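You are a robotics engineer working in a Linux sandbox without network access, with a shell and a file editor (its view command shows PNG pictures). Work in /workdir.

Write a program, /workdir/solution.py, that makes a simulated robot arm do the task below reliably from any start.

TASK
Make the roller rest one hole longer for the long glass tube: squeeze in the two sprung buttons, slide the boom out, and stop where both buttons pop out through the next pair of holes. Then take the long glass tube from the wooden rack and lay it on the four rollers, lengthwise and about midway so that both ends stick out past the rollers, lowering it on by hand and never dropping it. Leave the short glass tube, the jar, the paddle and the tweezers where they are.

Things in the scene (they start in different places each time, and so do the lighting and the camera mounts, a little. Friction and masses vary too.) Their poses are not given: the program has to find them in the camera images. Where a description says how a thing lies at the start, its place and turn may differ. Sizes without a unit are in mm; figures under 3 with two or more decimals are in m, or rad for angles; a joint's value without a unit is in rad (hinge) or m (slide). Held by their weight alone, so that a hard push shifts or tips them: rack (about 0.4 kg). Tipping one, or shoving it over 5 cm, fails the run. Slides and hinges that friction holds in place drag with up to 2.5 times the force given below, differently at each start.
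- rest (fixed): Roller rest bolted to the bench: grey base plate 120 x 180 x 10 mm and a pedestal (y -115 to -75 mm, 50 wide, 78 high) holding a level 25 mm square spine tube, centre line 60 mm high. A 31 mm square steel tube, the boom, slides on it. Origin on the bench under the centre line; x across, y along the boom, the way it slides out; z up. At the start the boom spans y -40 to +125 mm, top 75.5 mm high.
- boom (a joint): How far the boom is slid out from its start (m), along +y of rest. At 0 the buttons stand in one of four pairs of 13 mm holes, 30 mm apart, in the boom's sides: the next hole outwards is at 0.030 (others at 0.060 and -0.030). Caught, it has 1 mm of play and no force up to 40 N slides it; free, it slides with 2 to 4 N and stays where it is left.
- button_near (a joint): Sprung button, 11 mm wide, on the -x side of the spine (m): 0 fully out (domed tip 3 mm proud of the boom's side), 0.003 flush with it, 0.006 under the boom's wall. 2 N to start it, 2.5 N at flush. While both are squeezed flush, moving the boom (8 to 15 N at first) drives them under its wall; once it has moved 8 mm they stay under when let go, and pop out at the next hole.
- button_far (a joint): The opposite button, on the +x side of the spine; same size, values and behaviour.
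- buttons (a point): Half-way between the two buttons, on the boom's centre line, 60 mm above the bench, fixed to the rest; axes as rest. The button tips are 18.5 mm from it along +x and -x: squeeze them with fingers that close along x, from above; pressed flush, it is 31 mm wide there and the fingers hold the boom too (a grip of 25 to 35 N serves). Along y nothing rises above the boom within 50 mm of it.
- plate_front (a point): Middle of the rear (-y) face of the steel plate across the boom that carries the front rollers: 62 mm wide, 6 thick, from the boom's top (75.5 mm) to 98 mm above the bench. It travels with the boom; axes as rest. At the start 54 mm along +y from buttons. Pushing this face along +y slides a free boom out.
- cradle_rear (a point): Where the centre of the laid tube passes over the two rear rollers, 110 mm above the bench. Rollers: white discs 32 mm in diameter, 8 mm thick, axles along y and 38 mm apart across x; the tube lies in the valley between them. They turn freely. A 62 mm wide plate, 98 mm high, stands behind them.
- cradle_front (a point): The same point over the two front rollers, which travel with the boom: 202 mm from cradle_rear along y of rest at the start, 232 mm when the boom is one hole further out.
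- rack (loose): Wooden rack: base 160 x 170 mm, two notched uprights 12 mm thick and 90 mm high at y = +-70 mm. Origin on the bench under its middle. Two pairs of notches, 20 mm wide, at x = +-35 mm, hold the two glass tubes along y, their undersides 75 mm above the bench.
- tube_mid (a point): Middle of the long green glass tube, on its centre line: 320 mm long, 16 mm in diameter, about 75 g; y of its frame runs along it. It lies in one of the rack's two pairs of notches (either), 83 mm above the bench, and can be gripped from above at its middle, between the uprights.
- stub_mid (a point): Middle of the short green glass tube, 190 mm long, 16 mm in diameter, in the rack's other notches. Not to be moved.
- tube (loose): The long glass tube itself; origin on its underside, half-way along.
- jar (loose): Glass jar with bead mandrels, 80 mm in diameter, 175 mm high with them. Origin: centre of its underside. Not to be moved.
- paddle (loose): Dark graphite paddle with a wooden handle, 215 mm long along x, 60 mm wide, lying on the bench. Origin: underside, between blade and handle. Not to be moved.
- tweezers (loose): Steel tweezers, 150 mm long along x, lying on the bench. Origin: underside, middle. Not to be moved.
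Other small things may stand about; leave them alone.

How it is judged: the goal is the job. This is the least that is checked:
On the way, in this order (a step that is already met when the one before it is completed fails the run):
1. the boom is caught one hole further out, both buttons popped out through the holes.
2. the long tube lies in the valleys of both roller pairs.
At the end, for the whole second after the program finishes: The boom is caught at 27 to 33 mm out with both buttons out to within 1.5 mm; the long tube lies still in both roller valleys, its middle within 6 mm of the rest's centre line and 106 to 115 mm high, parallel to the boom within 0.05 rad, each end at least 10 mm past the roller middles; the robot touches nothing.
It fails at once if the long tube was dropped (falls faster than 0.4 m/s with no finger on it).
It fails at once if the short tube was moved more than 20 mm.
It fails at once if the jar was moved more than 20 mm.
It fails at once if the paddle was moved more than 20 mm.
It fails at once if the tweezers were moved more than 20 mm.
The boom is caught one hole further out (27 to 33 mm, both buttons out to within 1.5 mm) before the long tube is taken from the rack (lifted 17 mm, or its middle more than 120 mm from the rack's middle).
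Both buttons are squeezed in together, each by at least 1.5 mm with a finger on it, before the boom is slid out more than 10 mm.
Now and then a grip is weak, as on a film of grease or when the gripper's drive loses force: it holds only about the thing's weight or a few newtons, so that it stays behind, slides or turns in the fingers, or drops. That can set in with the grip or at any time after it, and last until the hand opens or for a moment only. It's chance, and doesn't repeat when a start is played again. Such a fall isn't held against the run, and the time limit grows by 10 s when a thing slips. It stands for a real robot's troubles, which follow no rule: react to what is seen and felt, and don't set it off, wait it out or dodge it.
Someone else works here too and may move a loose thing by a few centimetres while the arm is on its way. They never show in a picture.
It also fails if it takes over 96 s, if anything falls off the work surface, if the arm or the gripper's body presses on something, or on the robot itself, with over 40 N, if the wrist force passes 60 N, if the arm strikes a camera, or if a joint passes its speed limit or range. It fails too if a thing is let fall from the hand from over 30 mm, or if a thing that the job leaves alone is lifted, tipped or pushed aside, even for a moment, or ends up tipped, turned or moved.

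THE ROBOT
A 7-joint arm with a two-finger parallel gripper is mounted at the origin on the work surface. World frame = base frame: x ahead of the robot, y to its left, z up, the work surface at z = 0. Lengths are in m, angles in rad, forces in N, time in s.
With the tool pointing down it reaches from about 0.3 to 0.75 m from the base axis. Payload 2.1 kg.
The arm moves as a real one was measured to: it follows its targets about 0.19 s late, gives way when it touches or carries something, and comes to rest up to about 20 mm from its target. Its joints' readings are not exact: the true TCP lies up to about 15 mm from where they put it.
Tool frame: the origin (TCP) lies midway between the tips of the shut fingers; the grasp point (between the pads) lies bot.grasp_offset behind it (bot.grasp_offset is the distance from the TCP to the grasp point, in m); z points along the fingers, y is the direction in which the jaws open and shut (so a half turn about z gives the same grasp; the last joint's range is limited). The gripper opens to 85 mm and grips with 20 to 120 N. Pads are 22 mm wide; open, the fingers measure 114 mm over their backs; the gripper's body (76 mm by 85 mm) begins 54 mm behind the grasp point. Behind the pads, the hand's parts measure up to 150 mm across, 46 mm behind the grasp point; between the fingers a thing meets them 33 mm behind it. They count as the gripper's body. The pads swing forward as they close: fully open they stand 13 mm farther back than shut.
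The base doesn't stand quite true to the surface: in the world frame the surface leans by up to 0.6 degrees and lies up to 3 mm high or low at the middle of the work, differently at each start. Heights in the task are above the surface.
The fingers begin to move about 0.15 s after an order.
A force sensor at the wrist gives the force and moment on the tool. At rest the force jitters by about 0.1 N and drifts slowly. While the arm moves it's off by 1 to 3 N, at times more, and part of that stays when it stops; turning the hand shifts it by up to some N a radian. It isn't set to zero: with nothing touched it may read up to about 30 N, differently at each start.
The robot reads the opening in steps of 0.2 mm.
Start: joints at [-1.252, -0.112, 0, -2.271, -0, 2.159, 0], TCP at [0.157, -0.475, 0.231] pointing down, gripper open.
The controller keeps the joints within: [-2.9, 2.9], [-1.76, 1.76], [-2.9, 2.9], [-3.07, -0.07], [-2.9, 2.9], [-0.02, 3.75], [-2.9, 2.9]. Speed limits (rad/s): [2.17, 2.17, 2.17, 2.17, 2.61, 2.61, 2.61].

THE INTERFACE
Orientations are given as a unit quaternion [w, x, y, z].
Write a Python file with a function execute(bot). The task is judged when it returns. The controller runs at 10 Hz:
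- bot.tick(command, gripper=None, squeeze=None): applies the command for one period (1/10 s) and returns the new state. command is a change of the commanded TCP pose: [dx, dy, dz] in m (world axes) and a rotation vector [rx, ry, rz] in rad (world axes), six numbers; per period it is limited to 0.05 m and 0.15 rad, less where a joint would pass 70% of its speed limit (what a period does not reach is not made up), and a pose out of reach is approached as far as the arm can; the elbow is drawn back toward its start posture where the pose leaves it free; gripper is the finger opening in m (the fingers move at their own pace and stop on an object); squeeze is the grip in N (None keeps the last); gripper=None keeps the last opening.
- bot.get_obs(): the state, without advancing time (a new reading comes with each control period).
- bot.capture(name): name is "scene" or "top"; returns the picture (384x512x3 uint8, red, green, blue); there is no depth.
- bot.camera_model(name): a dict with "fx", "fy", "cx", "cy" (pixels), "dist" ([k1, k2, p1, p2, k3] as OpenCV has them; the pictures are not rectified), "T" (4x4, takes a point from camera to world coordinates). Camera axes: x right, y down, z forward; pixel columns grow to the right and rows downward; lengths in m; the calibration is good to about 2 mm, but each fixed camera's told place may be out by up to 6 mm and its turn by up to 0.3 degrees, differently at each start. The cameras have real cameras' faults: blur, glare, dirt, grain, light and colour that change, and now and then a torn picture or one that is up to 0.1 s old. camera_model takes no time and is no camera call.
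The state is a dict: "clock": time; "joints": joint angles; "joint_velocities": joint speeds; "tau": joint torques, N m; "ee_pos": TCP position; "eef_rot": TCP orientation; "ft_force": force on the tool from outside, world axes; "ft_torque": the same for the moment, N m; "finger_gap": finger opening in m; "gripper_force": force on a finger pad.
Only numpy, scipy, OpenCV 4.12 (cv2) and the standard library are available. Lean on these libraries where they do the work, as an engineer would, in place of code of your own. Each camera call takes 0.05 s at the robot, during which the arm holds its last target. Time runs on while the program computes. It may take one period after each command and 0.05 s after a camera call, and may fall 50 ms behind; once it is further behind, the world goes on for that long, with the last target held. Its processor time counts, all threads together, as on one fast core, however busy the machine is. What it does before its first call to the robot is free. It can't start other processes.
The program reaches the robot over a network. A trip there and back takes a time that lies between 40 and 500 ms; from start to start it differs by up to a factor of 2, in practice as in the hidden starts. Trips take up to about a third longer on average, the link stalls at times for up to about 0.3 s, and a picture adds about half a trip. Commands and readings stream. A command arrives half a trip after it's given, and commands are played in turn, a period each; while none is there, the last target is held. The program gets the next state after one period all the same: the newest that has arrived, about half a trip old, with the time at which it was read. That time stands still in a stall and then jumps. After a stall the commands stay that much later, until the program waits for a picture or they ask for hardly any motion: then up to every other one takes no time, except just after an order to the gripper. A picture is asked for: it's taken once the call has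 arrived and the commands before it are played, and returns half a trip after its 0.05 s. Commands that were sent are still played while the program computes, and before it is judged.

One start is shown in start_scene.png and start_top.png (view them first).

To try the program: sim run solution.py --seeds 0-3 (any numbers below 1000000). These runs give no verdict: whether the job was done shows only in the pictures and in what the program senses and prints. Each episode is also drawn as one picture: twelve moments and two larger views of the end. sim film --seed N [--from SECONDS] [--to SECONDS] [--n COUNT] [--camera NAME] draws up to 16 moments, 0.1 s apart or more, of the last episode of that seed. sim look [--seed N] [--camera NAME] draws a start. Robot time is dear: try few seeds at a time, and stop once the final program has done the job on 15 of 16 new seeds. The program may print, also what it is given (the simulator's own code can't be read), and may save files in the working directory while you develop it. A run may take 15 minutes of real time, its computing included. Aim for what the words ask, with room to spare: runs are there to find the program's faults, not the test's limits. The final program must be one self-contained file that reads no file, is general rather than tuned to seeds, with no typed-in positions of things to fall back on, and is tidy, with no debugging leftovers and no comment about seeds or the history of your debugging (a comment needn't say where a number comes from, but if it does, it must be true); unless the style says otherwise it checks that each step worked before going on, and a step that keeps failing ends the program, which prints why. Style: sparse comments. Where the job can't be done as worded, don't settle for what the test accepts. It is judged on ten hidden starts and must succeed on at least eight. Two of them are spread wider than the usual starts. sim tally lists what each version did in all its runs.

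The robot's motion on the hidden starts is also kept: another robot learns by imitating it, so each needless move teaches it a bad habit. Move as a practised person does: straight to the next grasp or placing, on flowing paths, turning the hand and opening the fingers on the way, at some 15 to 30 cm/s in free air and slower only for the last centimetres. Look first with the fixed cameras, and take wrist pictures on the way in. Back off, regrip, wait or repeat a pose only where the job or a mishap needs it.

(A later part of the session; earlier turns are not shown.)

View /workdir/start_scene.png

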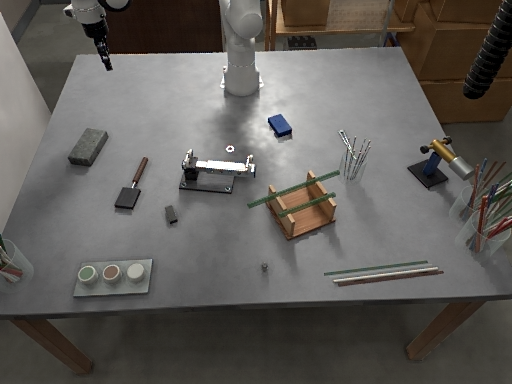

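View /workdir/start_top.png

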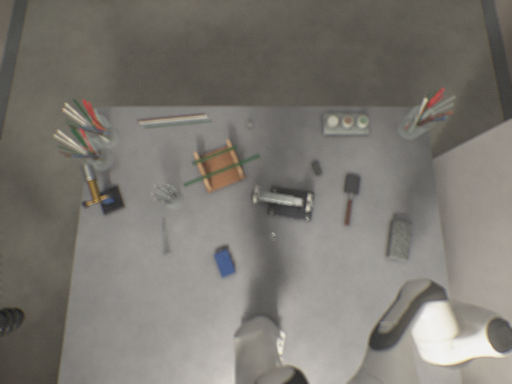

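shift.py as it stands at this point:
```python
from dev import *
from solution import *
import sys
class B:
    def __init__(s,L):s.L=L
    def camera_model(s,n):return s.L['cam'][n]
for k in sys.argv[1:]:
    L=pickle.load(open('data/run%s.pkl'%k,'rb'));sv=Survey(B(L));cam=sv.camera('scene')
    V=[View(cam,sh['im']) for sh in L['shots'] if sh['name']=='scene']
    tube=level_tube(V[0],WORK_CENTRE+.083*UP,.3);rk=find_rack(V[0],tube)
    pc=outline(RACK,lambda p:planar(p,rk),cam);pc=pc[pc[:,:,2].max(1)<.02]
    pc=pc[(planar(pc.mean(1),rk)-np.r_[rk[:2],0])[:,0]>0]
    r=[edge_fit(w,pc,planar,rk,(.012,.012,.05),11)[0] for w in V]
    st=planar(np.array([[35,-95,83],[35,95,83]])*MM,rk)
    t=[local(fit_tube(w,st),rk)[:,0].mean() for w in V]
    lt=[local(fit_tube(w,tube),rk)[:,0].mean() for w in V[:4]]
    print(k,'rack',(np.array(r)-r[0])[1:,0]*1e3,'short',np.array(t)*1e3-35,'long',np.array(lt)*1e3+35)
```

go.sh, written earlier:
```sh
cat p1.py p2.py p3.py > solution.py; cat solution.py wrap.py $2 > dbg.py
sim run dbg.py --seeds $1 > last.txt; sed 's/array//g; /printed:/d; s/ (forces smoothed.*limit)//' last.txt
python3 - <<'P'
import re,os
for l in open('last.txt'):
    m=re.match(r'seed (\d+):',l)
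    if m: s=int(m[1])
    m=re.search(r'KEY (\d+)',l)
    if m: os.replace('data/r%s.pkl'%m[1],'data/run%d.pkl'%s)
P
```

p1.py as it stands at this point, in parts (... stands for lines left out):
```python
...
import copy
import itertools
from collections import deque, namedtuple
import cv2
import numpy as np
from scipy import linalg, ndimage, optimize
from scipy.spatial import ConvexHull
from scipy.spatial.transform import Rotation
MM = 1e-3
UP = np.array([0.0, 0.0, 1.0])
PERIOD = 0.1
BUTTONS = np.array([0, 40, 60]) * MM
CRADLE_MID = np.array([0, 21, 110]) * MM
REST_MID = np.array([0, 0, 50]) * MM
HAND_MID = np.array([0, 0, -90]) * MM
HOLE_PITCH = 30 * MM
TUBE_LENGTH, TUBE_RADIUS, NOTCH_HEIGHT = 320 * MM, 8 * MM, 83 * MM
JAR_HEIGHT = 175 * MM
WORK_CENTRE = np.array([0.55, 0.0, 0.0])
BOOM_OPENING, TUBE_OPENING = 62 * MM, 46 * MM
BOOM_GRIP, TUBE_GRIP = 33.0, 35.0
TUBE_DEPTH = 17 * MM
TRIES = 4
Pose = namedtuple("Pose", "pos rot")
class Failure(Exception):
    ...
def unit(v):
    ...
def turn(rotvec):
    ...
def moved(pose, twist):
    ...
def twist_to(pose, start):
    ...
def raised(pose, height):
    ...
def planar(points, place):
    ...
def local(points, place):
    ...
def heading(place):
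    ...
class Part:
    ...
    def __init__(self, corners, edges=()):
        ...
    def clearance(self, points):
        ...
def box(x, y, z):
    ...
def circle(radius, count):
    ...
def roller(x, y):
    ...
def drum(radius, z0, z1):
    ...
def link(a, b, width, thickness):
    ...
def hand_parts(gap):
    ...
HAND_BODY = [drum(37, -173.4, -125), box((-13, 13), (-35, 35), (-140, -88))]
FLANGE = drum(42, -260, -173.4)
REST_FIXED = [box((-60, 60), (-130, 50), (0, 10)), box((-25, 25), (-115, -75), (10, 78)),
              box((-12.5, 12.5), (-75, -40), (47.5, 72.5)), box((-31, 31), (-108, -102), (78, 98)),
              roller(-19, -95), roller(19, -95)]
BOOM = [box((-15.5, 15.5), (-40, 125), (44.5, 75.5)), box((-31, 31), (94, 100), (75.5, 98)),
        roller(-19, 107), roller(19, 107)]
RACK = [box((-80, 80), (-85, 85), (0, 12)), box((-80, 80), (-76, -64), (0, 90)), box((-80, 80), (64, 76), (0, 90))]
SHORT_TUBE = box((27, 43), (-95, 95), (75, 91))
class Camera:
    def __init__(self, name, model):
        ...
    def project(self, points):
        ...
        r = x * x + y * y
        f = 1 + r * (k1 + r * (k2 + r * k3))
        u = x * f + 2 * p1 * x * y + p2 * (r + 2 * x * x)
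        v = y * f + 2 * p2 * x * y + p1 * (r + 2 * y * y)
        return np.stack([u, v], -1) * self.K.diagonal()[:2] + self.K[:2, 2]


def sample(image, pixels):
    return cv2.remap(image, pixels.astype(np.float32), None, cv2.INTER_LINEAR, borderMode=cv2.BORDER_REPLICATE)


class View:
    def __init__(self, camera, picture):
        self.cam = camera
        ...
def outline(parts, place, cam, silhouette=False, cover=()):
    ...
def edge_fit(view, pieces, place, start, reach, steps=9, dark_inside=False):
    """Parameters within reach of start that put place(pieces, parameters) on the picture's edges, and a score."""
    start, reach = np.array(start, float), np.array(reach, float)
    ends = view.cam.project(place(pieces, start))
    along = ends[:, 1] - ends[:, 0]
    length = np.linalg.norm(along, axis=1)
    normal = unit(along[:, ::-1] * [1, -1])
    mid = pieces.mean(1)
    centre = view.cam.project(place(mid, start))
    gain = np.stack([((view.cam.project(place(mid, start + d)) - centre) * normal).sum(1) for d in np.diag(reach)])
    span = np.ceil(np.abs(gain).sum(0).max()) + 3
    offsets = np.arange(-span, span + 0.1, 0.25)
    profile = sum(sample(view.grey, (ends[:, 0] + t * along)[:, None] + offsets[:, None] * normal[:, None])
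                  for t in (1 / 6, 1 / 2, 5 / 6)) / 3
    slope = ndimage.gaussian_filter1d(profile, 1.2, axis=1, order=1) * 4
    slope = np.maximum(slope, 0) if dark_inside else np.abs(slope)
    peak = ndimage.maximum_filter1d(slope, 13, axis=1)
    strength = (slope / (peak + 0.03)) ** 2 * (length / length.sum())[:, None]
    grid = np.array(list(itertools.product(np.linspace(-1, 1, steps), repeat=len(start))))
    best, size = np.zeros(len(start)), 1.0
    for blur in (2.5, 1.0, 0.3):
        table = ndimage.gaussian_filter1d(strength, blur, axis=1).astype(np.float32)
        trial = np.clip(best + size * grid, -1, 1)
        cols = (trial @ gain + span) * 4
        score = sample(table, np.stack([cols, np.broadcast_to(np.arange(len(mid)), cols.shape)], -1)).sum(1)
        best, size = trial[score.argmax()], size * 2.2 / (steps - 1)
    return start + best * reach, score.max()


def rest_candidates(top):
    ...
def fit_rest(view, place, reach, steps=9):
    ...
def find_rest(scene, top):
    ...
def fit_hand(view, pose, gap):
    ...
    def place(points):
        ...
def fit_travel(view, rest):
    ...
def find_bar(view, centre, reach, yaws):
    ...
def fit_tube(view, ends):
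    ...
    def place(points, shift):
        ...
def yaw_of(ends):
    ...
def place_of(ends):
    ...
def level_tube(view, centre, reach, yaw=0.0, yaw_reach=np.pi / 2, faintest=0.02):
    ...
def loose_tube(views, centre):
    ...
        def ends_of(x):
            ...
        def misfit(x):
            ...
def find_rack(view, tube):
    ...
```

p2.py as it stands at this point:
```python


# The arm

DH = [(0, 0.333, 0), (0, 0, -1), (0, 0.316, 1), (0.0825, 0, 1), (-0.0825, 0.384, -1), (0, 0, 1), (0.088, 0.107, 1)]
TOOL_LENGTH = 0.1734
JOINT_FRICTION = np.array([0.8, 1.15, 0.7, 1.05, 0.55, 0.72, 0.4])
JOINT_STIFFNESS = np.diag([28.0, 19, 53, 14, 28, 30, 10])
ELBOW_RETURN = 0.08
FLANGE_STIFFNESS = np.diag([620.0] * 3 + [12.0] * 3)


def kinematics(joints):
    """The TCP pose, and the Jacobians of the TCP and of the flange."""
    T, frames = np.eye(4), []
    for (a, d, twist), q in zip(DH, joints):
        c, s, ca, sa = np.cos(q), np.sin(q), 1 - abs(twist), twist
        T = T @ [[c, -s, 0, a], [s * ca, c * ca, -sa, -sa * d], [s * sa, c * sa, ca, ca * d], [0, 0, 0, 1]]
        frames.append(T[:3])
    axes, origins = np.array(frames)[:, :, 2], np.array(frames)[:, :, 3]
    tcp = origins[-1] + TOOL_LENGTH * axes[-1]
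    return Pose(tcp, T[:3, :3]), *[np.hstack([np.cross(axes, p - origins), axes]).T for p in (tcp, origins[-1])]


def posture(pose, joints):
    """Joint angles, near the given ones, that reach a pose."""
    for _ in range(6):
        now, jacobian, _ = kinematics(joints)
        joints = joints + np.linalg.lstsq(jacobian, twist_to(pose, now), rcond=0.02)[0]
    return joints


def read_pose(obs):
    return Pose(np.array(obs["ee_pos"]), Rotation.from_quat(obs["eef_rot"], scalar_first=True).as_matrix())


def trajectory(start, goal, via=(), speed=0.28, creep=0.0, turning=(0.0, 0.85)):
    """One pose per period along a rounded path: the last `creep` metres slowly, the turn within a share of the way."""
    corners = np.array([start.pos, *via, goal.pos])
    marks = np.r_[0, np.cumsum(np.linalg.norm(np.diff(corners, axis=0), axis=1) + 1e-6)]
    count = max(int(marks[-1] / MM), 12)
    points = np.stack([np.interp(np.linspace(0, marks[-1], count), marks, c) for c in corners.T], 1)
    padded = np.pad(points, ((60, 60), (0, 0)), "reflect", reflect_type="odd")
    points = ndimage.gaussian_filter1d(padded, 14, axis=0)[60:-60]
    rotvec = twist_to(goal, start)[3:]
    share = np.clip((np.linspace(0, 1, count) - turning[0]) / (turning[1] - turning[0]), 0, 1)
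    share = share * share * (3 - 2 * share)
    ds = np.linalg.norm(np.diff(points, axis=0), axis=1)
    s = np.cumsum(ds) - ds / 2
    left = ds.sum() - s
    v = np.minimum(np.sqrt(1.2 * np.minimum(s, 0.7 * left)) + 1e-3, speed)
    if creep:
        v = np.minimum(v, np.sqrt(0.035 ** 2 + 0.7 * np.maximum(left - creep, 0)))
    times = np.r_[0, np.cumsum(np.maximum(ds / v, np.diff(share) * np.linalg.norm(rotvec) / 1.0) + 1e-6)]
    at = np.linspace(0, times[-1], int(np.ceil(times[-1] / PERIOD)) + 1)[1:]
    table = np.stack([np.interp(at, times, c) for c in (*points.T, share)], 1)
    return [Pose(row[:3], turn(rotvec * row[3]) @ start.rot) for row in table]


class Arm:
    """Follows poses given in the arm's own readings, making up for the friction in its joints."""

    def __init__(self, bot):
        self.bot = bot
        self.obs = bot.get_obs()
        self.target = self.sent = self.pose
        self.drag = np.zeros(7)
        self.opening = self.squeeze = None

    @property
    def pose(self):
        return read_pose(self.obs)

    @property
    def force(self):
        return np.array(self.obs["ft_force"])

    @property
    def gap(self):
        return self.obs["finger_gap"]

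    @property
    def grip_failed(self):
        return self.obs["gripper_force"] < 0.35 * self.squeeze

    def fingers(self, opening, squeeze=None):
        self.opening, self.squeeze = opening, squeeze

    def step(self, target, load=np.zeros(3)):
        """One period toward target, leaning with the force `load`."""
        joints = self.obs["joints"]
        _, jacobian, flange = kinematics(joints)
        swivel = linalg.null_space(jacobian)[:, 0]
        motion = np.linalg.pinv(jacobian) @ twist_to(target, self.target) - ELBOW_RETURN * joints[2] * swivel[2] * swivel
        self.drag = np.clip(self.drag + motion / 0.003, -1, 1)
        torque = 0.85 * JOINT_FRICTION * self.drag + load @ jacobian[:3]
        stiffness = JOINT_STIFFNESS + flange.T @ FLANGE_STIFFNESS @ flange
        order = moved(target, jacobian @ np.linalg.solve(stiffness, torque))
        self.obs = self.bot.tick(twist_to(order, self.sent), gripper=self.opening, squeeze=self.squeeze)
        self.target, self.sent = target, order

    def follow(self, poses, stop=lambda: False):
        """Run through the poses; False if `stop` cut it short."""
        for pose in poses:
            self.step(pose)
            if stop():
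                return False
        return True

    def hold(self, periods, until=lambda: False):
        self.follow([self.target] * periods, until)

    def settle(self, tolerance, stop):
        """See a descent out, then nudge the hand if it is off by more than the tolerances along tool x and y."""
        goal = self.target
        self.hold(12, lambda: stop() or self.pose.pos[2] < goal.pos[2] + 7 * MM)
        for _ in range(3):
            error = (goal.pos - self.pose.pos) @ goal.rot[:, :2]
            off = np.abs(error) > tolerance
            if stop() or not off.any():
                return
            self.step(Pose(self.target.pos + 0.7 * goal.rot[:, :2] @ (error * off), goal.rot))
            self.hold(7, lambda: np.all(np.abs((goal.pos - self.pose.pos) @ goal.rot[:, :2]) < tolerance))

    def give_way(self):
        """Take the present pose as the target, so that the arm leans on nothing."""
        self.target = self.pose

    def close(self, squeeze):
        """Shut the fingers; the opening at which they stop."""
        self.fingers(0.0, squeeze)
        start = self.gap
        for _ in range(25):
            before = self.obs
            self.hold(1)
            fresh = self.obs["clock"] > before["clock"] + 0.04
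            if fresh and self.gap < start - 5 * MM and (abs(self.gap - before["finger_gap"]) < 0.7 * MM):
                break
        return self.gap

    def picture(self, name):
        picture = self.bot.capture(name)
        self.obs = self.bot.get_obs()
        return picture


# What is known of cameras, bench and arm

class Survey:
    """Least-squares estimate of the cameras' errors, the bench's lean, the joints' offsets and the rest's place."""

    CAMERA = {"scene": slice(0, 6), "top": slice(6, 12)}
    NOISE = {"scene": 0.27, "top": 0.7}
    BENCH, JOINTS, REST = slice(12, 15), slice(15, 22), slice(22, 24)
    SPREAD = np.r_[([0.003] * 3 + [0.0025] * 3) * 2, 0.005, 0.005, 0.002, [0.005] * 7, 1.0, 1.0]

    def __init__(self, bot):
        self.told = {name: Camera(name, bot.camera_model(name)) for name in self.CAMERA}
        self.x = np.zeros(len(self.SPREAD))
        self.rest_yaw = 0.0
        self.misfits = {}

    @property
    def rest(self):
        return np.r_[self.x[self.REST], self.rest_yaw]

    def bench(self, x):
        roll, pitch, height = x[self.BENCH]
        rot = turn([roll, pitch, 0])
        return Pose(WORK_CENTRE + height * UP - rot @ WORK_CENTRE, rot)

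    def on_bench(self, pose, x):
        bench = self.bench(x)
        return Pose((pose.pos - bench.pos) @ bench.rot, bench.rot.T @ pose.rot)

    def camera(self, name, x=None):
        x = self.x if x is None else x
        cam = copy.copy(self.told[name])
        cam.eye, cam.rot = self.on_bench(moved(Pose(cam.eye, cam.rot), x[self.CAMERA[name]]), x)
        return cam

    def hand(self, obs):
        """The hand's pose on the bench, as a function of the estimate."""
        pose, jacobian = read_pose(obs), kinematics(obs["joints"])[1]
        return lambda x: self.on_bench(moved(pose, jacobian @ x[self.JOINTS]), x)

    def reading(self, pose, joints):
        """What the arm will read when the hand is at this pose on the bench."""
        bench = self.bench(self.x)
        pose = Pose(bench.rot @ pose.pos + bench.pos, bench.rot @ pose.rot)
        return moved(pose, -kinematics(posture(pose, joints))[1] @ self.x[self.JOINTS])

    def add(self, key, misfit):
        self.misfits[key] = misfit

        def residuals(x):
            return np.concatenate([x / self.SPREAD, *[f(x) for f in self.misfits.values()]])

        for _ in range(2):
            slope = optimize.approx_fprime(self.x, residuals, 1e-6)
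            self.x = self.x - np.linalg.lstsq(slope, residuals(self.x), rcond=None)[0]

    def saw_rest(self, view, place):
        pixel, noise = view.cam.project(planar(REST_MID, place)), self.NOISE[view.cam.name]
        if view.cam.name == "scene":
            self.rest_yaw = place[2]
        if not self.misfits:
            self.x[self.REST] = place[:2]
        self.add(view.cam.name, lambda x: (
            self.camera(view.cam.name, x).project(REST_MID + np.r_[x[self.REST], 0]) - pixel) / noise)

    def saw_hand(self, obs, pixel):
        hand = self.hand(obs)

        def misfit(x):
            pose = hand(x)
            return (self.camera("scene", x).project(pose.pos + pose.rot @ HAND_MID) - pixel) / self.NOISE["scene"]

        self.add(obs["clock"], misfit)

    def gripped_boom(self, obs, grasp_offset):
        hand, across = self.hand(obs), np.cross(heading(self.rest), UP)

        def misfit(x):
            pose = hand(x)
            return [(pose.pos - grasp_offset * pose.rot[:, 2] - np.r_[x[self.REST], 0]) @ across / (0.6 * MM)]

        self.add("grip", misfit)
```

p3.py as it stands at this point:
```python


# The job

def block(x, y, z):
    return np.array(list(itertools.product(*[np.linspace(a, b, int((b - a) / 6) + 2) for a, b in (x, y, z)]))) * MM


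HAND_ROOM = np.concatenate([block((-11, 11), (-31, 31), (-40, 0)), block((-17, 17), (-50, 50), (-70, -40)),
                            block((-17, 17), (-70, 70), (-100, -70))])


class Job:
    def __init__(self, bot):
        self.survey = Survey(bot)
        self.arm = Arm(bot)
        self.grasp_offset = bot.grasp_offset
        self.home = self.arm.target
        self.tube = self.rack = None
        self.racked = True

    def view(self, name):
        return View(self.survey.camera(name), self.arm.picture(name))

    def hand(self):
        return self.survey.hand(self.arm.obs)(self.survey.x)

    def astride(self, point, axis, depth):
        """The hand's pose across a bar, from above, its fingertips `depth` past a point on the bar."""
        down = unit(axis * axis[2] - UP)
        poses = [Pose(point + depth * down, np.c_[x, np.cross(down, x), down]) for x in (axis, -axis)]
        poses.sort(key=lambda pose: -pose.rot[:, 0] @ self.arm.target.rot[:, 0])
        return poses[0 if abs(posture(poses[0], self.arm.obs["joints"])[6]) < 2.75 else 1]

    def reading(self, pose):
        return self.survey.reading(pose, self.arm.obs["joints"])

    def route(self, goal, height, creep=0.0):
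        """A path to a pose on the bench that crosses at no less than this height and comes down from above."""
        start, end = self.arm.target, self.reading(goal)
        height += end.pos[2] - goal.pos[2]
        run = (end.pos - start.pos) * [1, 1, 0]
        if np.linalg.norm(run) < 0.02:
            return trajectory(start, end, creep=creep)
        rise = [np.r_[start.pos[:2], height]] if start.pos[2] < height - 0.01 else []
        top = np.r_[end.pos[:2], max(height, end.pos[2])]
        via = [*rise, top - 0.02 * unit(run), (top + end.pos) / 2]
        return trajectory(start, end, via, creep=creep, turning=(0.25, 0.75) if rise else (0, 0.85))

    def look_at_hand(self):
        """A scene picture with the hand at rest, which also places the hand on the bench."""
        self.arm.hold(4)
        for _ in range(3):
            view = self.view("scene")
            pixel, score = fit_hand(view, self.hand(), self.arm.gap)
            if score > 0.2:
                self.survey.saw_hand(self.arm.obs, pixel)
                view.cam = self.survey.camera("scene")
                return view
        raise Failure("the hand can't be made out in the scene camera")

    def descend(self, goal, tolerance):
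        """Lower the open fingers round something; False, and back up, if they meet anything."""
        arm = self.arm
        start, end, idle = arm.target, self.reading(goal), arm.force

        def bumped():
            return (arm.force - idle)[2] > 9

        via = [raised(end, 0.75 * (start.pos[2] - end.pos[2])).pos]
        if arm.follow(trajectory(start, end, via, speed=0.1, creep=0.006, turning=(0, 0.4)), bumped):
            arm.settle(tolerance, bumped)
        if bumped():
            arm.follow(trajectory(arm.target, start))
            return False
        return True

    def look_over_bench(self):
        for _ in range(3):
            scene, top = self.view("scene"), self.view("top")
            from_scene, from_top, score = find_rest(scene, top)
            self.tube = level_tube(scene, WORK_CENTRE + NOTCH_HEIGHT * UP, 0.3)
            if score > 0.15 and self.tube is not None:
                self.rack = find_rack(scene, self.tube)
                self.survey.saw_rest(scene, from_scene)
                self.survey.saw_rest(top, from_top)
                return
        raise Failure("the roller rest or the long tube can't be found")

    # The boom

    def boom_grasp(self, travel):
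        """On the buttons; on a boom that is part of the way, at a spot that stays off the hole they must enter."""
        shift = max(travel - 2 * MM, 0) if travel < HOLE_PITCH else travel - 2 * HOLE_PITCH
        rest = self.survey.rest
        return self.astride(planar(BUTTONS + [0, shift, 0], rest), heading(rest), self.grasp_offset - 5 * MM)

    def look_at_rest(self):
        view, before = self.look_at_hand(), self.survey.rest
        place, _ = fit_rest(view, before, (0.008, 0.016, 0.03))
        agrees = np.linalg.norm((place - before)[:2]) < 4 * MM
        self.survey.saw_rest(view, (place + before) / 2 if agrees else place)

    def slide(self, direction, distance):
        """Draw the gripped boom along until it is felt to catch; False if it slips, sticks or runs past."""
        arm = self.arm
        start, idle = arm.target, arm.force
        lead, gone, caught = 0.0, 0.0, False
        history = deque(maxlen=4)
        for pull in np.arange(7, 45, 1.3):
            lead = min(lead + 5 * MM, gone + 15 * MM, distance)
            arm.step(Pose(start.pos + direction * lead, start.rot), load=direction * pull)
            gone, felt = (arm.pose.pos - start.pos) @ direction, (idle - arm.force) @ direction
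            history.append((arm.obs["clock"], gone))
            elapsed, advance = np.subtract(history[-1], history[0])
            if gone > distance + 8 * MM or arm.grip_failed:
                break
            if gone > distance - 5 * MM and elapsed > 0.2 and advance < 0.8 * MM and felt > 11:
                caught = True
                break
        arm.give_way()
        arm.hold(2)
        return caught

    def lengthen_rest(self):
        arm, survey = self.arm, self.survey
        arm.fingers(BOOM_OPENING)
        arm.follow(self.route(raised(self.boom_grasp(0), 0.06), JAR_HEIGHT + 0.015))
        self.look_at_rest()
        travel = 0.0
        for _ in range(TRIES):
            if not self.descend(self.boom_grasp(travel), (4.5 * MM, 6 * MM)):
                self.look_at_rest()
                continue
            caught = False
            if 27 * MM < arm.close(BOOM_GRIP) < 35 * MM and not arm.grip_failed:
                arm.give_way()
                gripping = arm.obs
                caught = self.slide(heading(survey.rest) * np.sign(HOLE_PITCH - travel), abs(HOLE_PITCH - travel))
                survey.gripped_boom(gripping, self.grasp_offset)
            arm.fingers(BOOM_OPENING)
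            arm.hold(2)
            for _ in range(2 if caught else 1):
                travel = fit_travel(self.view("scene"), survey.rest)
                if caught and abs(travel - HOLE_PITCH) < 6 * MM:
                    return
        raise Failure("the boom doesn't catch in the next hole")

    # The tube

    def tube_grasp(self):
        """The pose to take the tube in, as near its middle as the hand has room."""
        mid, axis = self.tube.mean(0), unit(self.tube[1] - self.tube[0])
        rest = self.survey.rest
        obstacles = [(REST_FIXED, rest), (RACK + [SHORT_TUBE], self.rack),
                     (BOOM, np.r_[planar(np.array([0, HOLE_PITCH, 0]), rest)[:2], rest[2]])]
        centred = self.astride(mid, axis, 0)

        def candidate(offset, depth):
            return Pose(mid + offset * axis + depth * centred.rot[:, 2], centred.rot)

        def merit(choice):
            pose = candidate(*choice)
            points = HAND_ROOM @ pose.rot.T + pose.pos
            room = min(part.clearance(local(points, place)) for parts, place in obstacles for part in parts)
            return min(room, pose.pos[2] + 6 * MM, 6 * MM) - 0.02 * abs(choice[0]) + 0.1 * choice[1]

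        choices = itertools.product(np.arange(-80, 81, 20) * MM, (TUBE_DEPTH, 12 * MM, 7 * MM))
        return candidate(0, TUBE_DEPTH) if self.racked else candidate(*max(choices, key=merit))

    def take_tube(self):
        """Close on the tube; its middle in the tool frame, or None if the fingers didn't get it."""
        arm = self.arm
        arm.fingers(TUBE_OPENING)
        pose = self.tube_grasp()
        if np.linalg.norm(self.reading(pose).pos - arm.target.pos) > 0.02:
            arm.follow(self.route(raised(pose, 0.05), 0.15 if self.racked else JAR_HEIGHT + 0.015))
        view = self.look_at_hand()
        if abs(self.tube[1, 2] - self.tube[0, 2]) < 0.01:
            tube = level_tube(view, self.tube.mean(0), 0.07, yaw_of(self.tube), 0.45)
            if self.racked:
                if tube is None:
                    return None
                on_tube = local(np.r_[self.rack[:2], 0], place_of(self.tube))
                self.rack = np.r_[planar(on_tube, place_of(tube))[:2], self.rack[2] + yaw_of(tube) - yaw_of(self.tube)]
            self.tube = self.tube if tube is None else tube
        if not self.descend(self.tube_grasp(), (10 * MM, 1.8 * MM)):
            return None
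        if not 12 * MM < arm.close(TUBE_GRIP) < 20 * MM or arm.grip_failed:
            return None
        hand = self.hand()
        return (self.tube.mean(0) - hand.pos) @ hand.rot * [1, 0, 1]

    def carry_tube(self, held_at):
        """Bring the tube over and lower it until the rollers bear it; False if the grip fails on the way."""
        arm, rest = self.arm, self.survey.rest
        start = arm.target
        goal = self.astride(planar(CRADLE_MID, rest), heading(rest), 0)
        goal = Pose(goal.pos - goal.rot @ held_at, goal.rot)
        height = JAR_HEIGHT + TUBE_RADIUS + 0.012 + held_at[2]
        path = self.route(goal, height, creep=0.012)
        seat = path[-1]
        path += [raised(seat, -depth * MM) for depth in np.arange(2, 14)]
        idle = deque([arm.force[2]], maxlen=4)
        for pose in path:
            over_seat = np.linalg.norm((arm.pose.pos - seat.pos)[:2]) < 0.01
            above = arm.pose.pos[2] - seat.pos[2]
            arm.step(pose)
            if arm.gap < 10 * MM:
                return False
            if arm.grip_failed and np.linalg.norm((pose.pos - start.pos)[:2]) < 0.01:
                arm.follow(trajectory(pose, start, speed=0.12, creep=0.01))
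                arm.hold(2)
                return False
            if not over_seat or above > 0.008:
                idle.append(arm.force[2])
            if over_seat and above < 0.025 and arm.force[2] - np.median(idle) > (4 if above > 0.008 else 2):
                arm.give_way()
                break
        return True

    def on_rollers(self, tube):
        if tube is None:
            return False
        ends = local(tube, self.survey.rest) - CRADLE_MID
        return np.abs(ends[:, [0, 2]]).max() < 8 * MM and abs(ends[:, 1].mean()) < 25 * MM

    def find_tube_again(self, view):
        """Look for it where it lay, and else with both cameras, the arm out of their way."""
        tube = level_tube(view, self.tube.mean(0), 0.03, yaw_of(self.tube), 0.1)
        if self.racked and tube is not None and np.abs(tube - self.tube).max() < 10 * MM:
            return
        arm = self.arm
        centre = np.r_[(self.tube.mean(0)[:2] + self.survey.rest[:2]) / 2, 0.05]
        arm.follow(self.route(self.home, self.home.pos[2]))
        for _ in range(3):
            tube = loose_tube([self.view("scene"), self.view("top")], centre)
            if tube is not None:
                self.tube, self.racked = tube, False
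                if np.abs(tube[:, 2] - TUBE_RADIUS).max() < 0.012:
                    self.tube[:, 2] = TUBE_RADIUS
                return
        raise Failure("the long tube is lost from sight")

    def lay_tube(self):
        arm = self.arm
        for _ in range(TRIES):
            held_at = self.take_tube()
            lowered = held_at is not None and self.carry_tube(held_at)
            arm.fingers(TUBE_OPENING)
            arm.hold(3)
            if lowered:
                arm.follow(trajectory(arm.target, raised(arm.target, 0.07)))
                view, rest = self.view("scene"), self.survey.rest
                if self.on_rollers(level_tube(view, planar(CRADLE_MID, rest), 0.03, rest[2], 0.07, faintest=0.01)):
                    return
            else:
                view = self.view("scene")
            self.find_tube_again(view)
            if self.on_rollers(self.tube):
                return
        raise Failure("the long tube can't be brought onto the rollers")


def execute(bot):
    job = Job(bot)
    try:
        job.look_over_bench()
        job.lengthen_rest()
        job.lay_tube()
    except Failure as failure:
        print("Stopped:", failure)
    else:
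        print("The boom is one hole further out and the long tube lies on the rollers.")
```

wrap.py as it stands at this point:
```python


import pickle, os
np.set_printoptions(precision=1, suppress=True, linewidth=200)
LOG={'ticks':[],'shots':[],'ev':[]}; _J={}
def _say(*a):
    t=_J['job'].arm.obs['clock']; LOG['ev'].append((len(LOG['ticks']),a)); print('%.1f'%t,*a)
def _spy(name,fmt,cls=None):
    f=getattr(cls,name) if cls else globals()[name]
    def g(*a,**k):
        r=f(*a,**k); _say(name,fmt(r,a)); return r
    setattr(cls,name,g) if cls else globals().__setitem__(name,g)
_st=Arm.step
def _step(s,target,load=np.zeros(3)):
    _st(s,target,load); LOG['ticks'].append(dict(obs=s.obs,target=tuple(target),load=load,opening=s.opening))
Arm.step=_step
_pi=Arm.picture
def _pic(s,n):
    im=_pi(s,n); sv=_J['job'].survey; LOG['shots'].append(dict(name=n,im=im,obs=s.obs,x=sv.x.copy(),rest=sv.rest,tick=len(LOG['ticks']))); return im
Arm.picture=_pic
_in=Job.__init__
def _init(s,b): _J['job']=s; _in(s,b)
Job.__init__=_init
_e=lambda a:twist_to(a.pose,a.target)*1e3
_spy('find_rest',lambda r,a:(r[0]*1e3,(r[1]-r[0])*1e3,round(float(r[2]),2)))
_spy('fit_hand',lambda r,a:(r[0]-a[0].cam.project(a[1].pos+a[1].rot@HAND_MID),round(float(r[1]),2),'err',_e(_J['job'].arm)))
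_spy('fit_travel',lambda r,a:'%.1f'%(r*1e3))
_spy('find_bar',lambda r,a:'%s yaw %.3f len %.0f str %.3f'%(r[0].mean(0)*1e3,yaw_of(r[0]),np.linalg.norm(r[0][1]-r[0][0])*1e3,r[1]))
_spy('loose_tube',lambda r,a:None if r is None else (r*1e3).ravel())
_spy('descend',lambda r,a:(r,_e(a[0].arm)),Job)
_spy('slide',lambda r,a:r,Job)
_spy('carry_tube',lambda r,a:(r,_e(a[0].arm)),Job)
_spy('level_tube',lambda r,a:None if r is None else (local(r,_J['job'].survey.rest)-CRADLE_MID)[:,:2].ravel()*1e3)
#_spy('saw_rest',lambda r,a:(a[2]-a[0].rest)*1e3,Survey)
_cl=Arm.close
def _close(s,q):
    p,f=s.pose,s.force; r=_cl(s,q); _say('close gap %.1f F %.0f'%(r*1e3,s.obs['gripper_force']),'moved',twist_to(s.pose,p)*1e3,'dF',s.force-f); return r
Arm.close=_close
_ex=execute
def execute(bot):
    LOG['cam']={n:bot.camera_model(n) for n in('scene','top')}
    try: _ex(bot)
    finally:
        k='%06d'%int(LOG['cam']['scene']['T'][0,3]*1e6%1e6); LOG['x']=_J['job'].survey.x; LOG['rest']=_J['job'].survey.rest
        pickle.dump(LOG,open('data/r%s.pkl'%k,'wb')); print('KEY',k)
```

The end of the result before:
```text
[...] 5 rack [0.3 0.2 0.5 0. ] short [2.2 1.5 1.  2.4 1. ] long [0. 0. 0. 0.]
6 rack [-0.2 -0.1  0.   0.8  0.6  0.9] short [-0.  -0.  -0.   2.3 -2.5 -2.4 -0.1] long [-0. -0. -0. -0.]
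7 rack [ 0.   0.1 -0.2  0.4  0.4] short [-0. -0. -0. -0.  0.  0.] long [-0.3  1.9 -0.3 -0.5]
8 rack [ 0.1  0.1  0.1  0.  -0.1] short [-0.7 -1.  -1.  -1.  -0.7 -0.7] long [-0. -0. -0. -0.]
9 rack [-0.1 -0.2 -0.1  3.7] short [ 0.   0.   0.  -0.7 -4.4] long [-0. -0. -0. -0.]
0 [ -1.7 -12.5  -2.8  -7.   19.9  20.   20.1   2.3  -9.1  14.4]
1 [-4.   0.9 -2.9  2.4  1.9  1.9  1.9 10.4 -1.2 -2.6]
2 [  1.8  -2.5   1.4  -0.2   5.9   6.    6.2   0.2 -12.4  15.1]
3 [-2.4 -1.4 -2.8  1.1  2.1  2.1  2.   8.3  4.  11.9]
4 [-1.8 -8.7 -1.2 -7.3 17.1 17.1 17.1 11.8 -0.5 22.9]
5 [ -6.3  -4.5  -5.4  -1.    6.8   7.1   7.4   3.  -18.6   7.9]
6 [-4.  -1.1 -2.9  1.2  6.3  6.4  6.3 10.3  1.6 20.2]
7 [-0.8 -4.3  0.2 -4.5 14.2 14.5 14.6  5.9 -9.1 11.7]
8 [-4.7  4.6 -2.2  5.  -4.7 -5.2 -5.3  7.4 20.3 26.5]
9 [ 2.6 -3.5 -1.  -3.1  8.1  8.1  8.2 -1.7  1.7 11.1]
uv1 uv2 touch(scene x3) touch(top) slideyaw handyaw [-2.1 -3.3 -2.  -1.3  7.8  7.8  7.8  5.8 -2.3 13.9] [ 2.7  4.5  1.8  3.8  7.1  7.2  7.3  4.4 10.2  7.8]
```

```bash
cd /workdir; python3 - <<'E'
s=open('p1.py').read()
s=s.replace("""def sample(image, pixels):
    return cv2.remap(image, pixels.astype(np.float32), None, cv2.INTER_LINEAR,""","""def sample(image, pixels, method=cv2.INTER_LINEAR):
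    return cv2.remap(image, pixels.astype(np.float32), None, method,""")
s=s.replace("""        score = sample(table, np.stack([cols, np.broadcast_to(np.arange(len(mid)), cols.shape)], -1)).sum(1)""","""        rows = np.broadcast_to(np.arange(len(mid)), cols.shape)
        score = sample(table, np.stack([cols, rows], -1)).sum(1)""")
s=s.replace("def sample(image, pixels, method=cv2.INTER_LINEAR)","def sample(image, pixels)").replace("None, method,","None, cv2.INTER_LINEAR,")
s=s.replace("""    offsets = np.arange(-span, span + 0.1, 0.25)
    profile = sum(sample(view.grey, (ends[:, 0] + t * along)[:, None] + offsets[:, None] * normal[:, None])
                  for t in (1 / 6, 1 / 2, 5 / 6)) / 3
""","""    # Staggered quarter-pixel profiles, so that the summed score has no preferred shifts.
    first = -span - np.arange(len(mid)) % 5 / 20
    offsets = first[:, None] + np.arange(0, 2 * span + 0.3, 0.25)
    profile = sum(sample(view.grey, (ends[:, 0] + t * along)[:, None] + offsets[..., None] * normal[:, None])
                  for t in (1 / 6, 1 / 2, 5 / 6)) / 3
""").replace("(trial @ gain + span) * 4","(trial @ gain - first) * 4").replace("(2.5, 1.0, 0.3)","(2.5, 1.0, 0.6)")
open('p1.py','w').write(s)
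s=open('p2.py').read()
a=s.index("def posture");b=s.index("def read_pose")
s=s[:a]+'''def posture(pose, joints):
    """Joint angles that reach a pose, approached in steps from the given ones."""
    for _ in range(20):
        now, jacobian, _ = kinematics(joints)
        rows = np.vstack([jacobian, 0.3 * np.eye(7)[2]])
        change = np.linalg.lstsq(rows, np.r_[twist_to(pose, now), -0.3 * joints[2]], rcond=0.01)[0]
        joints = joints + change / max(1, np.abs(change).max() / 0.35)
        if np.abs(change).max() < 0.02:
            break
    return joints


'''+s[b:]
s=s.replace("ELBOW_RETURN = 0.08\n","ELBOW_RETURN = 0.08\nSTANDING_ERROR = np.array([-1.6, -1.8, -3.0, -5, 8, 4]) * MM\n")
s=s.replace("jacobian @ np.linalg.solve(stiffness, torque))","jacobian @ np.linalg.solve(stiffness, torque) - STANDING_ERROR)")
s=s.replace("0.7 * goal.rot","0.35 * goal.rot")
s=s.replace("""    BENCH, JOINTS, REST = slice(12, 15), slice(15, 22), slice(22, 24)
    SPREAD = np.r_[([0.003] * 3 + [0.0025] * 3) * 2, 0.005, 0.005, 0.002, [0.005] * 7, 1.0, 1.0]
""","""    BENCH, JOINTS, SAG, REST = slice(12, 15), slice(15, 22), 22, slice(23, 25)
    SPREAD = np.r_[([0.003] * 3 + [0.0025] * 3) * 2, 0.005, 0.005, 0.002, [0.004] * 7, 0.004, 1.0, 1.0]
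    USUAL_SAG = 0.011
""").replace('"top": 0.7','"top": 0.9')
s=s.replace("    def hand(self, obs):",'''    def reading_error(self, jacobian, x):
        """From the pose the arm reads to its true one: offsets of the joints, and their yielding to gravity."""
        return jacobian @ (x[self.JOINTS] - (self.USUAL_SAG + x[self.SAG]) * jacobian[2])

    def hand(self, obs):''').replace("moved(pose, jacobian @ x[self.JOINTS])","moved(pose, self.reading_error(jacobian, x))").replace("-kinematics(posture(pose, joints))[1] @ self.x[self.JOINTS])","-self.reading_error(kinematics(posture(pose, joints))[1], self.x))")
open('p2.py','w').write(s)
s=open('p3.py').read()
a=s.index("    def take_tube");b=s.index("def execute")
s=s[:a]+'''    def look_at_tube(self):
        """Sight the tube again from just above, as it may have been moved; False if it has left the rack."""
        view = self.look_at_hand()
        level = abs(self.tube[1, 2] - self.tube[0, 2]) < 0.01
        tube = level_tube(view, self.tube.mean(0), 0.07, yaw_of(self.tube), 0.45) if level else None
        if tube is None:
            return not self.racked
        if self.racked:
            beside = local(np.r_[self.rack[:2], 0], place_of(self.tube))
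            self.rack = np.r_[planar(beside, place_of(tube))[:2], self.rack[2] + yaw_of(tube) - yaw_of(self.tube)]
        self.tube = tube
        return True

    def take_tube(self):
        """Close on the tube; its middle in the tool frame, or None if the fingers didn't get it."""
        arm = self.arm
        arm.fingers(TUBE_OPENING)
        pose = self.tube_grasp()
        if np.linalg.norm(pose.pos - self.hand().pos) > 0.02:
            arm.follow(self.route(raised(pose, 0.05), 0.15 if self.racked else JAR_HEIGHT + 0.015))
            if not self.look_at_tube():
                return None
        if not self.descend(self.tube_grasp(), (10 * MM, 2 * MM)):
            return None
        if not 12 * MM < arm.close(TUBE_GRIP) < 20 * MM or arm.grip_failed:
            return None
        hand = self.hand()
        return (self.tube.mean(0) - hand.pos) @ hand.rot * [1, 0, 1]

    def carry_tube(self, held_at):
        """Bring the tube over and lower it until the rollers bear it; False if the grip fails on the way."""
        arm, rest = self.arm, self.survey.rest
        start = arm.target
        goal = self.astride(planar(CRADLE_MID, rest), heading(rest), 0)
        goal = Pose(goal.pos - goal.rot @ held_at, goal.rot)
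        path = self.route(goal, JAR_HEIGHT + TUBE_RADIUS + 0.012 + held_at[2], creep=0.01)
        seat = path[-1]
        path += [raised(seat, -depth * MM) for depth in np.arange(2, 14)]
        idle = deque([arm.force[2]], maxlen=4)
        for pose in path:
            arm.step(pose)
            if arm.gap < 10 * MM:
                return False
            if arm.grip_failed and np.linalg.norm((pose.pos - start.pos)[:2]) < 0.01:
                arm.follow(trajectory(pose, start, speed=0.12, creep=0.01))
                arm.hold(2)
                return False
            to_go, borne = np.linalg.norm(arm.pose.pos - seat.pos), arm.force[2] - np.median(idle)
            if to_go < 0.03 and borne > (2 if arm.pose.pos[2] < seat.pos[2] + 4 * MM else 7):
                arm.give_way()
                break
            if arm.pose.pos[2] > seat.pos[2] + 0.008:
                idle.append(arm.force[2])
        return True

    def on_rollers(self, tube):
        if tube is None:
            return False
        ends = local(tube, self.survey.rest) - CRADLE_MID
        return np.abs(ends[:, [0, 2]]).max() < 13 * MM and abs(ends[:, 1].mean()) < 27 * MM

    def find_tube_again(self, view):
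        """Look for it in its notches, and else with both cameras, the arm out of their way."""
        tube = level_tube(view, self.tube.mean(0), 0.03, yaw_of(self.tube), 0.1) if self.racked else None
        if tube is not None and np.abs(local(tube, place_of(self.tube))[:, 0]).max() < 7 * MM:
            self.tube = tube
            return
        centre = np.r_[(self.tube.mean(0)[:2] + self.survey.rest[:2]) / 2, 0.05]
        self.arm.follow(self.route(self.home, self.home.pos[2]))
        for _ in range(3):
            tube = loose_tube([self.view("scene"), self.view("top")], centre)
            if tube is not None:
                if np.abs(tube[:, 2] - TUBE_RADIUS).max() < 0.008:
                    tube[:, 2] = TUBE_RADIUS
                self.tube, self.racked = tube, False
                return
        raise Failure("the long tube is lost from sight")

    def lay_tube(self):
        arm = self.arm
        for _ in range(TRIES):
            held_at = self.take_tube()
            lowered = held_at is not None and self.carry_tube(held_at)
            arm.fingers(TUBE_OPENING)
            arm.hold(3)
            if lowered:
                arm.follow(trajectory(arm.target, raised(arm.target, 0.07)))
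            view, rest = self.view("scene"), self.survey.rest
            if lowered and self.on_rollers(level_tube(view, planar(CRADLE_MID, rest), 0.03, rest[2], 0.07, 0.01)):
                return
            self.find_tube_again(view)
            if self.on_rollers(self.tube):
                return
        raise Failure("the long tube can't be brought onto the rollers")


'''+s[b:]
open('p3.py','w').write(s)
s=open('wrap.py').read()
s=s.replace("_spy('find_bar'","#_spy('find_bar'").replace("_spy('find_rest'","#_spy('find_rest'")
open('wrap.py','w').write(s)
E
cat > inj_pic.py <<'E'
_tt=Job.take_tube
def _take(s):
    r=_tt(s)
    if r is not None:
        v=s.view('scene'); t=fit_tube(v,s.tube); h=s.hand(); pl=place_of(s.tube)
        mv=local(t,pl)[:,0]*1e3; hx=local(h.pos-h.rot[:,2]*r[2]*-1,pl)[0]*1e3
        _say('GRASP tube moved',mv,'hand est %.1f'%hx,'vision err %.1f'%(mv.mean()-hx)); LOG['grasp']=(s.tube,t,s.arm.obs)
    return r
Job.take_tube=_take
E
bash go.sh 9-15 inj_pic.py | grep -v -e KEY -e drawn ; sim tally | tail -2; python3 shift.py 9 10 11 12 13 14 15
```

```text
seed 9: ran (20.22 s, 0.32 s of it while the program computed)
  peaks: {'wrist_N': 17.35, 'joint_speed': 0.29}
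    0.8 level_tube [603.8  21.2 599.1 345.2]
    4.7 fit_hand (([ 2.1, -1.4]), 0.47, 'err', ([ 0.1,  2. , -2.6,  0.2, -1.7, -0.3]))
    5.9 descend (True, ([-0.8,  1.3,  3.2,  1.3, -2.3, -3.4]))
    6.7 close gap 30.7 F 37 moved [-2.5 -0.1 -3.6 -2.9  5.4  6.8] dF [-2.7  0.2  3. ]
    8.3 slide True
    9.0 fit_travel 33.0
    11.9 fit_hand (([-0.3,  0.3]), 0.48, 'err', ([-0.9, -0.7, -3. , -5.7, -0.1, -0.2]))
    11.9 level_tube [ 66.6 156.6 102.9 474.6]
    13.0 descend (True, ([ 0. , -0.4,  3.6, -6. , -1.3, -1.4]))
    13.9 close gap 14.8 F 35 moved [ 0.4  0.4 -4.3 -0.4 -1.6  0.4] dF [-0.6  0.1  2.8]
    14.3 GRASP tube moved [0.9 5.8] hand est 0.4 vision err 3.0
    17.2 carry_tube (True, ([0., 0., 0., 0., 0., 0.]))
    18.8 level_tube [   0.2 -158.     2.1  158. ]
    The boom is one hole further out and the long tube lies on the rollers.
seed 10: ran (19.32 s, 0.28 s of it while the program computed)
  peaks: {'wrist_N': 18.43, 'joint_speed': 0.41}
    0.7 level_tube [ 552.3 -323.7  521.3   -9.1]
    4.2 fit_hand (([-0. , -1.2]), 0.46, 'err', ([ 2. ,  2.7, -1.5, 11.5,  2.8,  1.7]))
    5.8 descend (True, ([-0.3,  1.5,  1.6,  3.9,  0.4,  0.3]))
    6.8 close gap 30.9 F 33 moved [ 0.4  0.9 -1.5 -2.8 -1.3  2.8] dF [-0.8  0.5  2.9]
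    8.4 slide True
    9.2 fit_travel 30.6
    11.6 fit_hand (([ 0.3, -0.3]), 0.45, 'err', ([ 2.2,  1.5, -3. ,  0.3, -0.2, -1.1]))
    11.6 level_tube [ 154.1 -154.7   80.2  152.6]
    12.7 descend (True, ([ 1.3,  1.3,  4.6, -0.6, -1.9,  1.3]))
    13.6 close gap 14.8 F 35 moved [ 0.2 -0.1 -4.7 -0.1 -0.5 -0.1] dF [-0.5  0.2  1.3]
    14.1 GRASP tube moved [5.7 8.9] hand est 1.5 vision err 5.8
    16.3 carry_tube (True, ([0., 0., 0., 0., 0., 0.]))
    17.9 level_tube [   1.5 -158.     4.4  162. ]
    The boom is one hole further out and the long tube lies on the rollers.
seed 11: ran (19.4 s, 0.31 s of it while the program computed)
  peaks: {'wrist_N': 19.46, 'joint_speed': 0.46}
    0.7 level_tube [ 663.9 -171.5  626.   146.3]
    4.8 fit_hand (([-1.8, -3.1]), 0.39, 'err', ([ 1.1,  1.8, -1.5,  2.3,  3.6,  2.4]))
    6.3 descend (True, ([-1.2,  0.5,  1.6,  0.9,  1.8,  0.8]))
    7.0 close gap 30.9 F 34 moved [ 1.1  0.6 -1.6 -3.7 -4.2  2.5] dF [-1.6  0.5  0.7]
    8.7 slide True
    9.3 fit_travel 29.3
    11.6 fit_hand (([0.3, 0.2]), 0.43, 'err', ([ 3.8,  1.6, -2. ,  1.1, -2.3, -3.9]))
    11.6 level_tube [178.3 -81.6  75.9 221.5]
    12.7 descend (True, ([ 0.5,  0.4,  3.6, -2.6, -2.2,  1.6]))
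    13.4 close gap 14.8 F 35 moved [ 0.4  0.  -3.8 -1.2 -0.9  0.6] dF [-0.4 -0.1  1.5]
    14.0 GRASP tube moved [0.7 3.6] hand est 0.8 vision err 1.4
    16.4 carry_tube (True, ([0., 0., 0., 0., 0., 0.]))
    18.0 level_tube [   6.7 -162.     0.9  154. ]
    The boom is one hole further out and the long tube lies on the rollers.
seed 12: ran (22.82 s, 0.28 s of it while the program computed)
  peaks: {'wrist_N': 22.06, 'joint_speed': 0.38}
    0.7 level_tube [ 537.8 -314.8  552.9    4.9]
    5.6 fit_hand (([-0.2,  0.8]), 0.46, 'err', ([-1. , -0. , -1.5, -5.7, -0.5, -0.7]))
    7.0 descend (True, ([ 0.7,  0. ,  2.7, -3.5,  1.8, -1.9]))
    7.9 close gap 30.9 F 35 moved [-2.4  0.9 -3.4 -2.1  0.1  6.8] dF [-1.1  0.   0.5]
    9.7 slide True
    10.4 fit_travel 30.2
    13.8 fit_hand (([ 0.8, -0.9]), 0.47, 'err', ([-1.7,  5. , -1.9, -1.7, -1.5,  0.1]))
    13.8 level_tube [  80.1 -488.    46.8 -165.8]
    14.9 descend (True, ([ 1.9,  4.6,  6.3, -3. , -0.4, -2. ]))
    15.7 close gap 14.8 F 34 moved [ 0.1 -0.7 -6.3  0.3 -0.  -0.5] dF [-0.4  0.1  2.8]
    16.3 GRASP tube moved [0.1 4.6] hand est 1.9 vision err 0.5
    19.6 carry_tube (True, ([0., 0., 0., 0., 0., 0.]))
    21.3 level_tube [   0.8 -154.     0.2  162. ]
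    The boom is one hole further out and the long tube lies on the rollers.
seed 13: ran (20.32 s, 0.26 s of it while the program computed)
  peaks: {'wrist_N': 18.52, 'joint_speed': 0.32}
    0.7 level_tube [612.2  21.7 587.1 336.7]
    4.5 fit_hand (([-0.6, -0.8]), 0.5, 'err', ([ 1.9,  2.2, -3. ,  7.6,  3.2,  3.9]))
    5.7 descend (True, ([ 0.4,  0.5,  6.8,  2. , -0.7,  0.1]))
    6.6 close gap 30.7 F 36 moved [-3.8  1.2 -7.2 -2.6  5.4  4.2] dF [-0.2 -0.   2.2]
    8.3 slide True
    9.0 fit_travel 30.2
    11.6 fit_hand (([-0.4,  0.5]), 0.46, 'err', ([ 1.3,  0.1, -2.2, -3.6, -0.1,  0.6]))
    11.6 level_tube [139.2  99.3 119.6 418.7]
    12.8 descend (True, ([ 1.1, -0. ,  4.9, -5.8, -2.2, -1.3]))
    13.8 close gap 14.8 F 35 moved [ 0.3  0.1 -5.4 -0.9 -0.7  0.6] dF [-0.6 -0.5  3.1]
    14.4 GRASP tube moved [1.  4.3] hand est 1.4 vision err 1.3
    17.3 carry_tube (True, ([0., 0., 0., 0., 0., 0.]))
    18.9 level_tube [   2.1 -154.     0.7  162. ]
    The boom is one hole further out and the long tube lies on the rollers.
seed 14: ran (21.33 s, 0.27 s of it while the program computed)
  peaks: {'wrist_N': 19.18, 'joint_speed': 0.52}
    0.9 level_tube [ 711.6 -249.9  648.    63.8]
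    5.1 fit_hand (([ 0.4, -1.6]), 0.51, 'err', ([ 0.7,  2.5, -3.7,  2.5, -0.7,  0.1]))
    6.5 descend (True, ([-0.8,  0.9,  4.8,  2.1, -2.1,  0.3]))
    7.3 close gap 30.7 F 34 moved [ 0.2  0.7 -5.3 -4.  -1.7  3. ] dF [-1.9 -0.2  0.9]
    9.2 slide True
    10.1 fit_travel 30.5
    12.7 fit_hand (([ 0.4, -0.2]), 0.46, 'err', ([ 4.3,  1.7, -1. ,  2.8, -9.2, -1.9]))
    12.7 level_tube [ 142.7 -175.9  131.   139.9]
    14.0 descend (True, ([ 0.5,  2.4,  3.4,  0.7, -4. , -3.3]))
    14.9 close gap 14.8 F 35 moved [ 0.2 -0.9 -3.1 -0.7 -0.5  0.7] dF [-0.8 -0.1  1.2]
    15.5 GRASP tube moved [-0.1  3.3] hand est 0.9 vision err 0.7
    18.1 carry_tube (True, ([0., 0., 0., 0., 0., 0.]))
    19.8 level_tube [   0.3 -146.     1.2  166. ]
    The boom is one hole further out and the long tube lies on the rollers.
seed 15: ran (22.64 s, 0.29 s of it while the program computed)
  peaks: {'wrist_N': 25.34, 'joint_speed': 0.37}
    0.9 level_tube [ 506.7 -249.9  619.5   49.6]
    5.7 fit_hand (([-0.2, -1.1]), 0.44, 'err', ([-1.4,  0.6, -5.5, -1.1,  7. ,  1.8]))
    7.1 descend (True, ([-1.6, -0.6,  4.1, -0.9,  6.1,  0.3]))
    8.1 close gap 30.7 F 38 moved [-0.8  1.1 -4.2 -4.2 -3.7  3.7] dF [-1.6 -0.2  3.1]
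    9.9 slide True
    10.9 fit_travel 30.2
    14.0 fit_hand (([ 0.7, -0.3]), 0.44, 'err', ([-1.1,  6.3, -1.9, -2.7,  2.3,  0.7]))
    14.0 level_tube [ 115.1 -397.2  166.9  -81.4]
    15.1 descend (True, ([ 0.9,  6.1,  6.5, -3.2,  2. ,  3. ]))
    16.0 close gap 14.8 F 36 moved [ 0.3 -0.4 -6.7  1.2 -0.4 -1.6] dF [-0.9  0.4  2.5]
    16.6 GRASP tube moved [-0.7  2.5] hand est -0.8 vision err 1.7
    19.5 carry_tube (True, ([0., 0., 0., 0., 0., 0.]))
    21.2 level_tube [   2.4 -154.     0.1  166. ]
    The boom is one hole further out and the long tube lies on the rollers.
7 run
version 8, dbg.py: 7 runs, on seeds 9-15; peak wrist force 25 N, highest fall 0 mm, largest shift of a thing to be left alone 3 mm
The program as it stands hasn't run.
9 rack [0.  0.  0.  1.8 1.9] short [ 0.3  0.2  0.2 -1.   0.9  0.2] long [0.  0.  0.  0.2]
10 rack [-0.1  0.   0.   3.2  3. ] short [-1.8 -2.  -1.8 -1.8 -1.7 -1.6] long [ 0.4 -2.1  0.6 -1.9]
11 rack [0.  0.  0.  0.2 0.3] short [-0.7 -0.8  0.7 -0.7 -0.6 -0.6] long [-0.  -0.  -0.1 -0.2]
12 rack [-0.3 -0.5  0.   1.2  1.2] short [-1.8 -1.8 -1.8 -1.8 -1.1 -1.3] long [ 0.   0.   0.  -0.1]
13 rack [0.  0.  0.  0.4 0.5] short [ 0.1 -0.1 -0.1 -0.6 -0.3 -0.4] long [-0.  -0.  -0.   0.3]
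14 rack [-0.2 -0.2 -0.1  0.2 -0.3] short [-0.6 -0.7 -0.9 -0.7 -0.5 -0.9] long [-0.  -0.  -0.2 -0.2]
15 rack [0.6 0.8 0.  0.  0.1] short [-0.5 -0.5 -0.5 -0.5 -0.5 -0.5] long [-0.1 -0.2 -0.2 -0.2]
```

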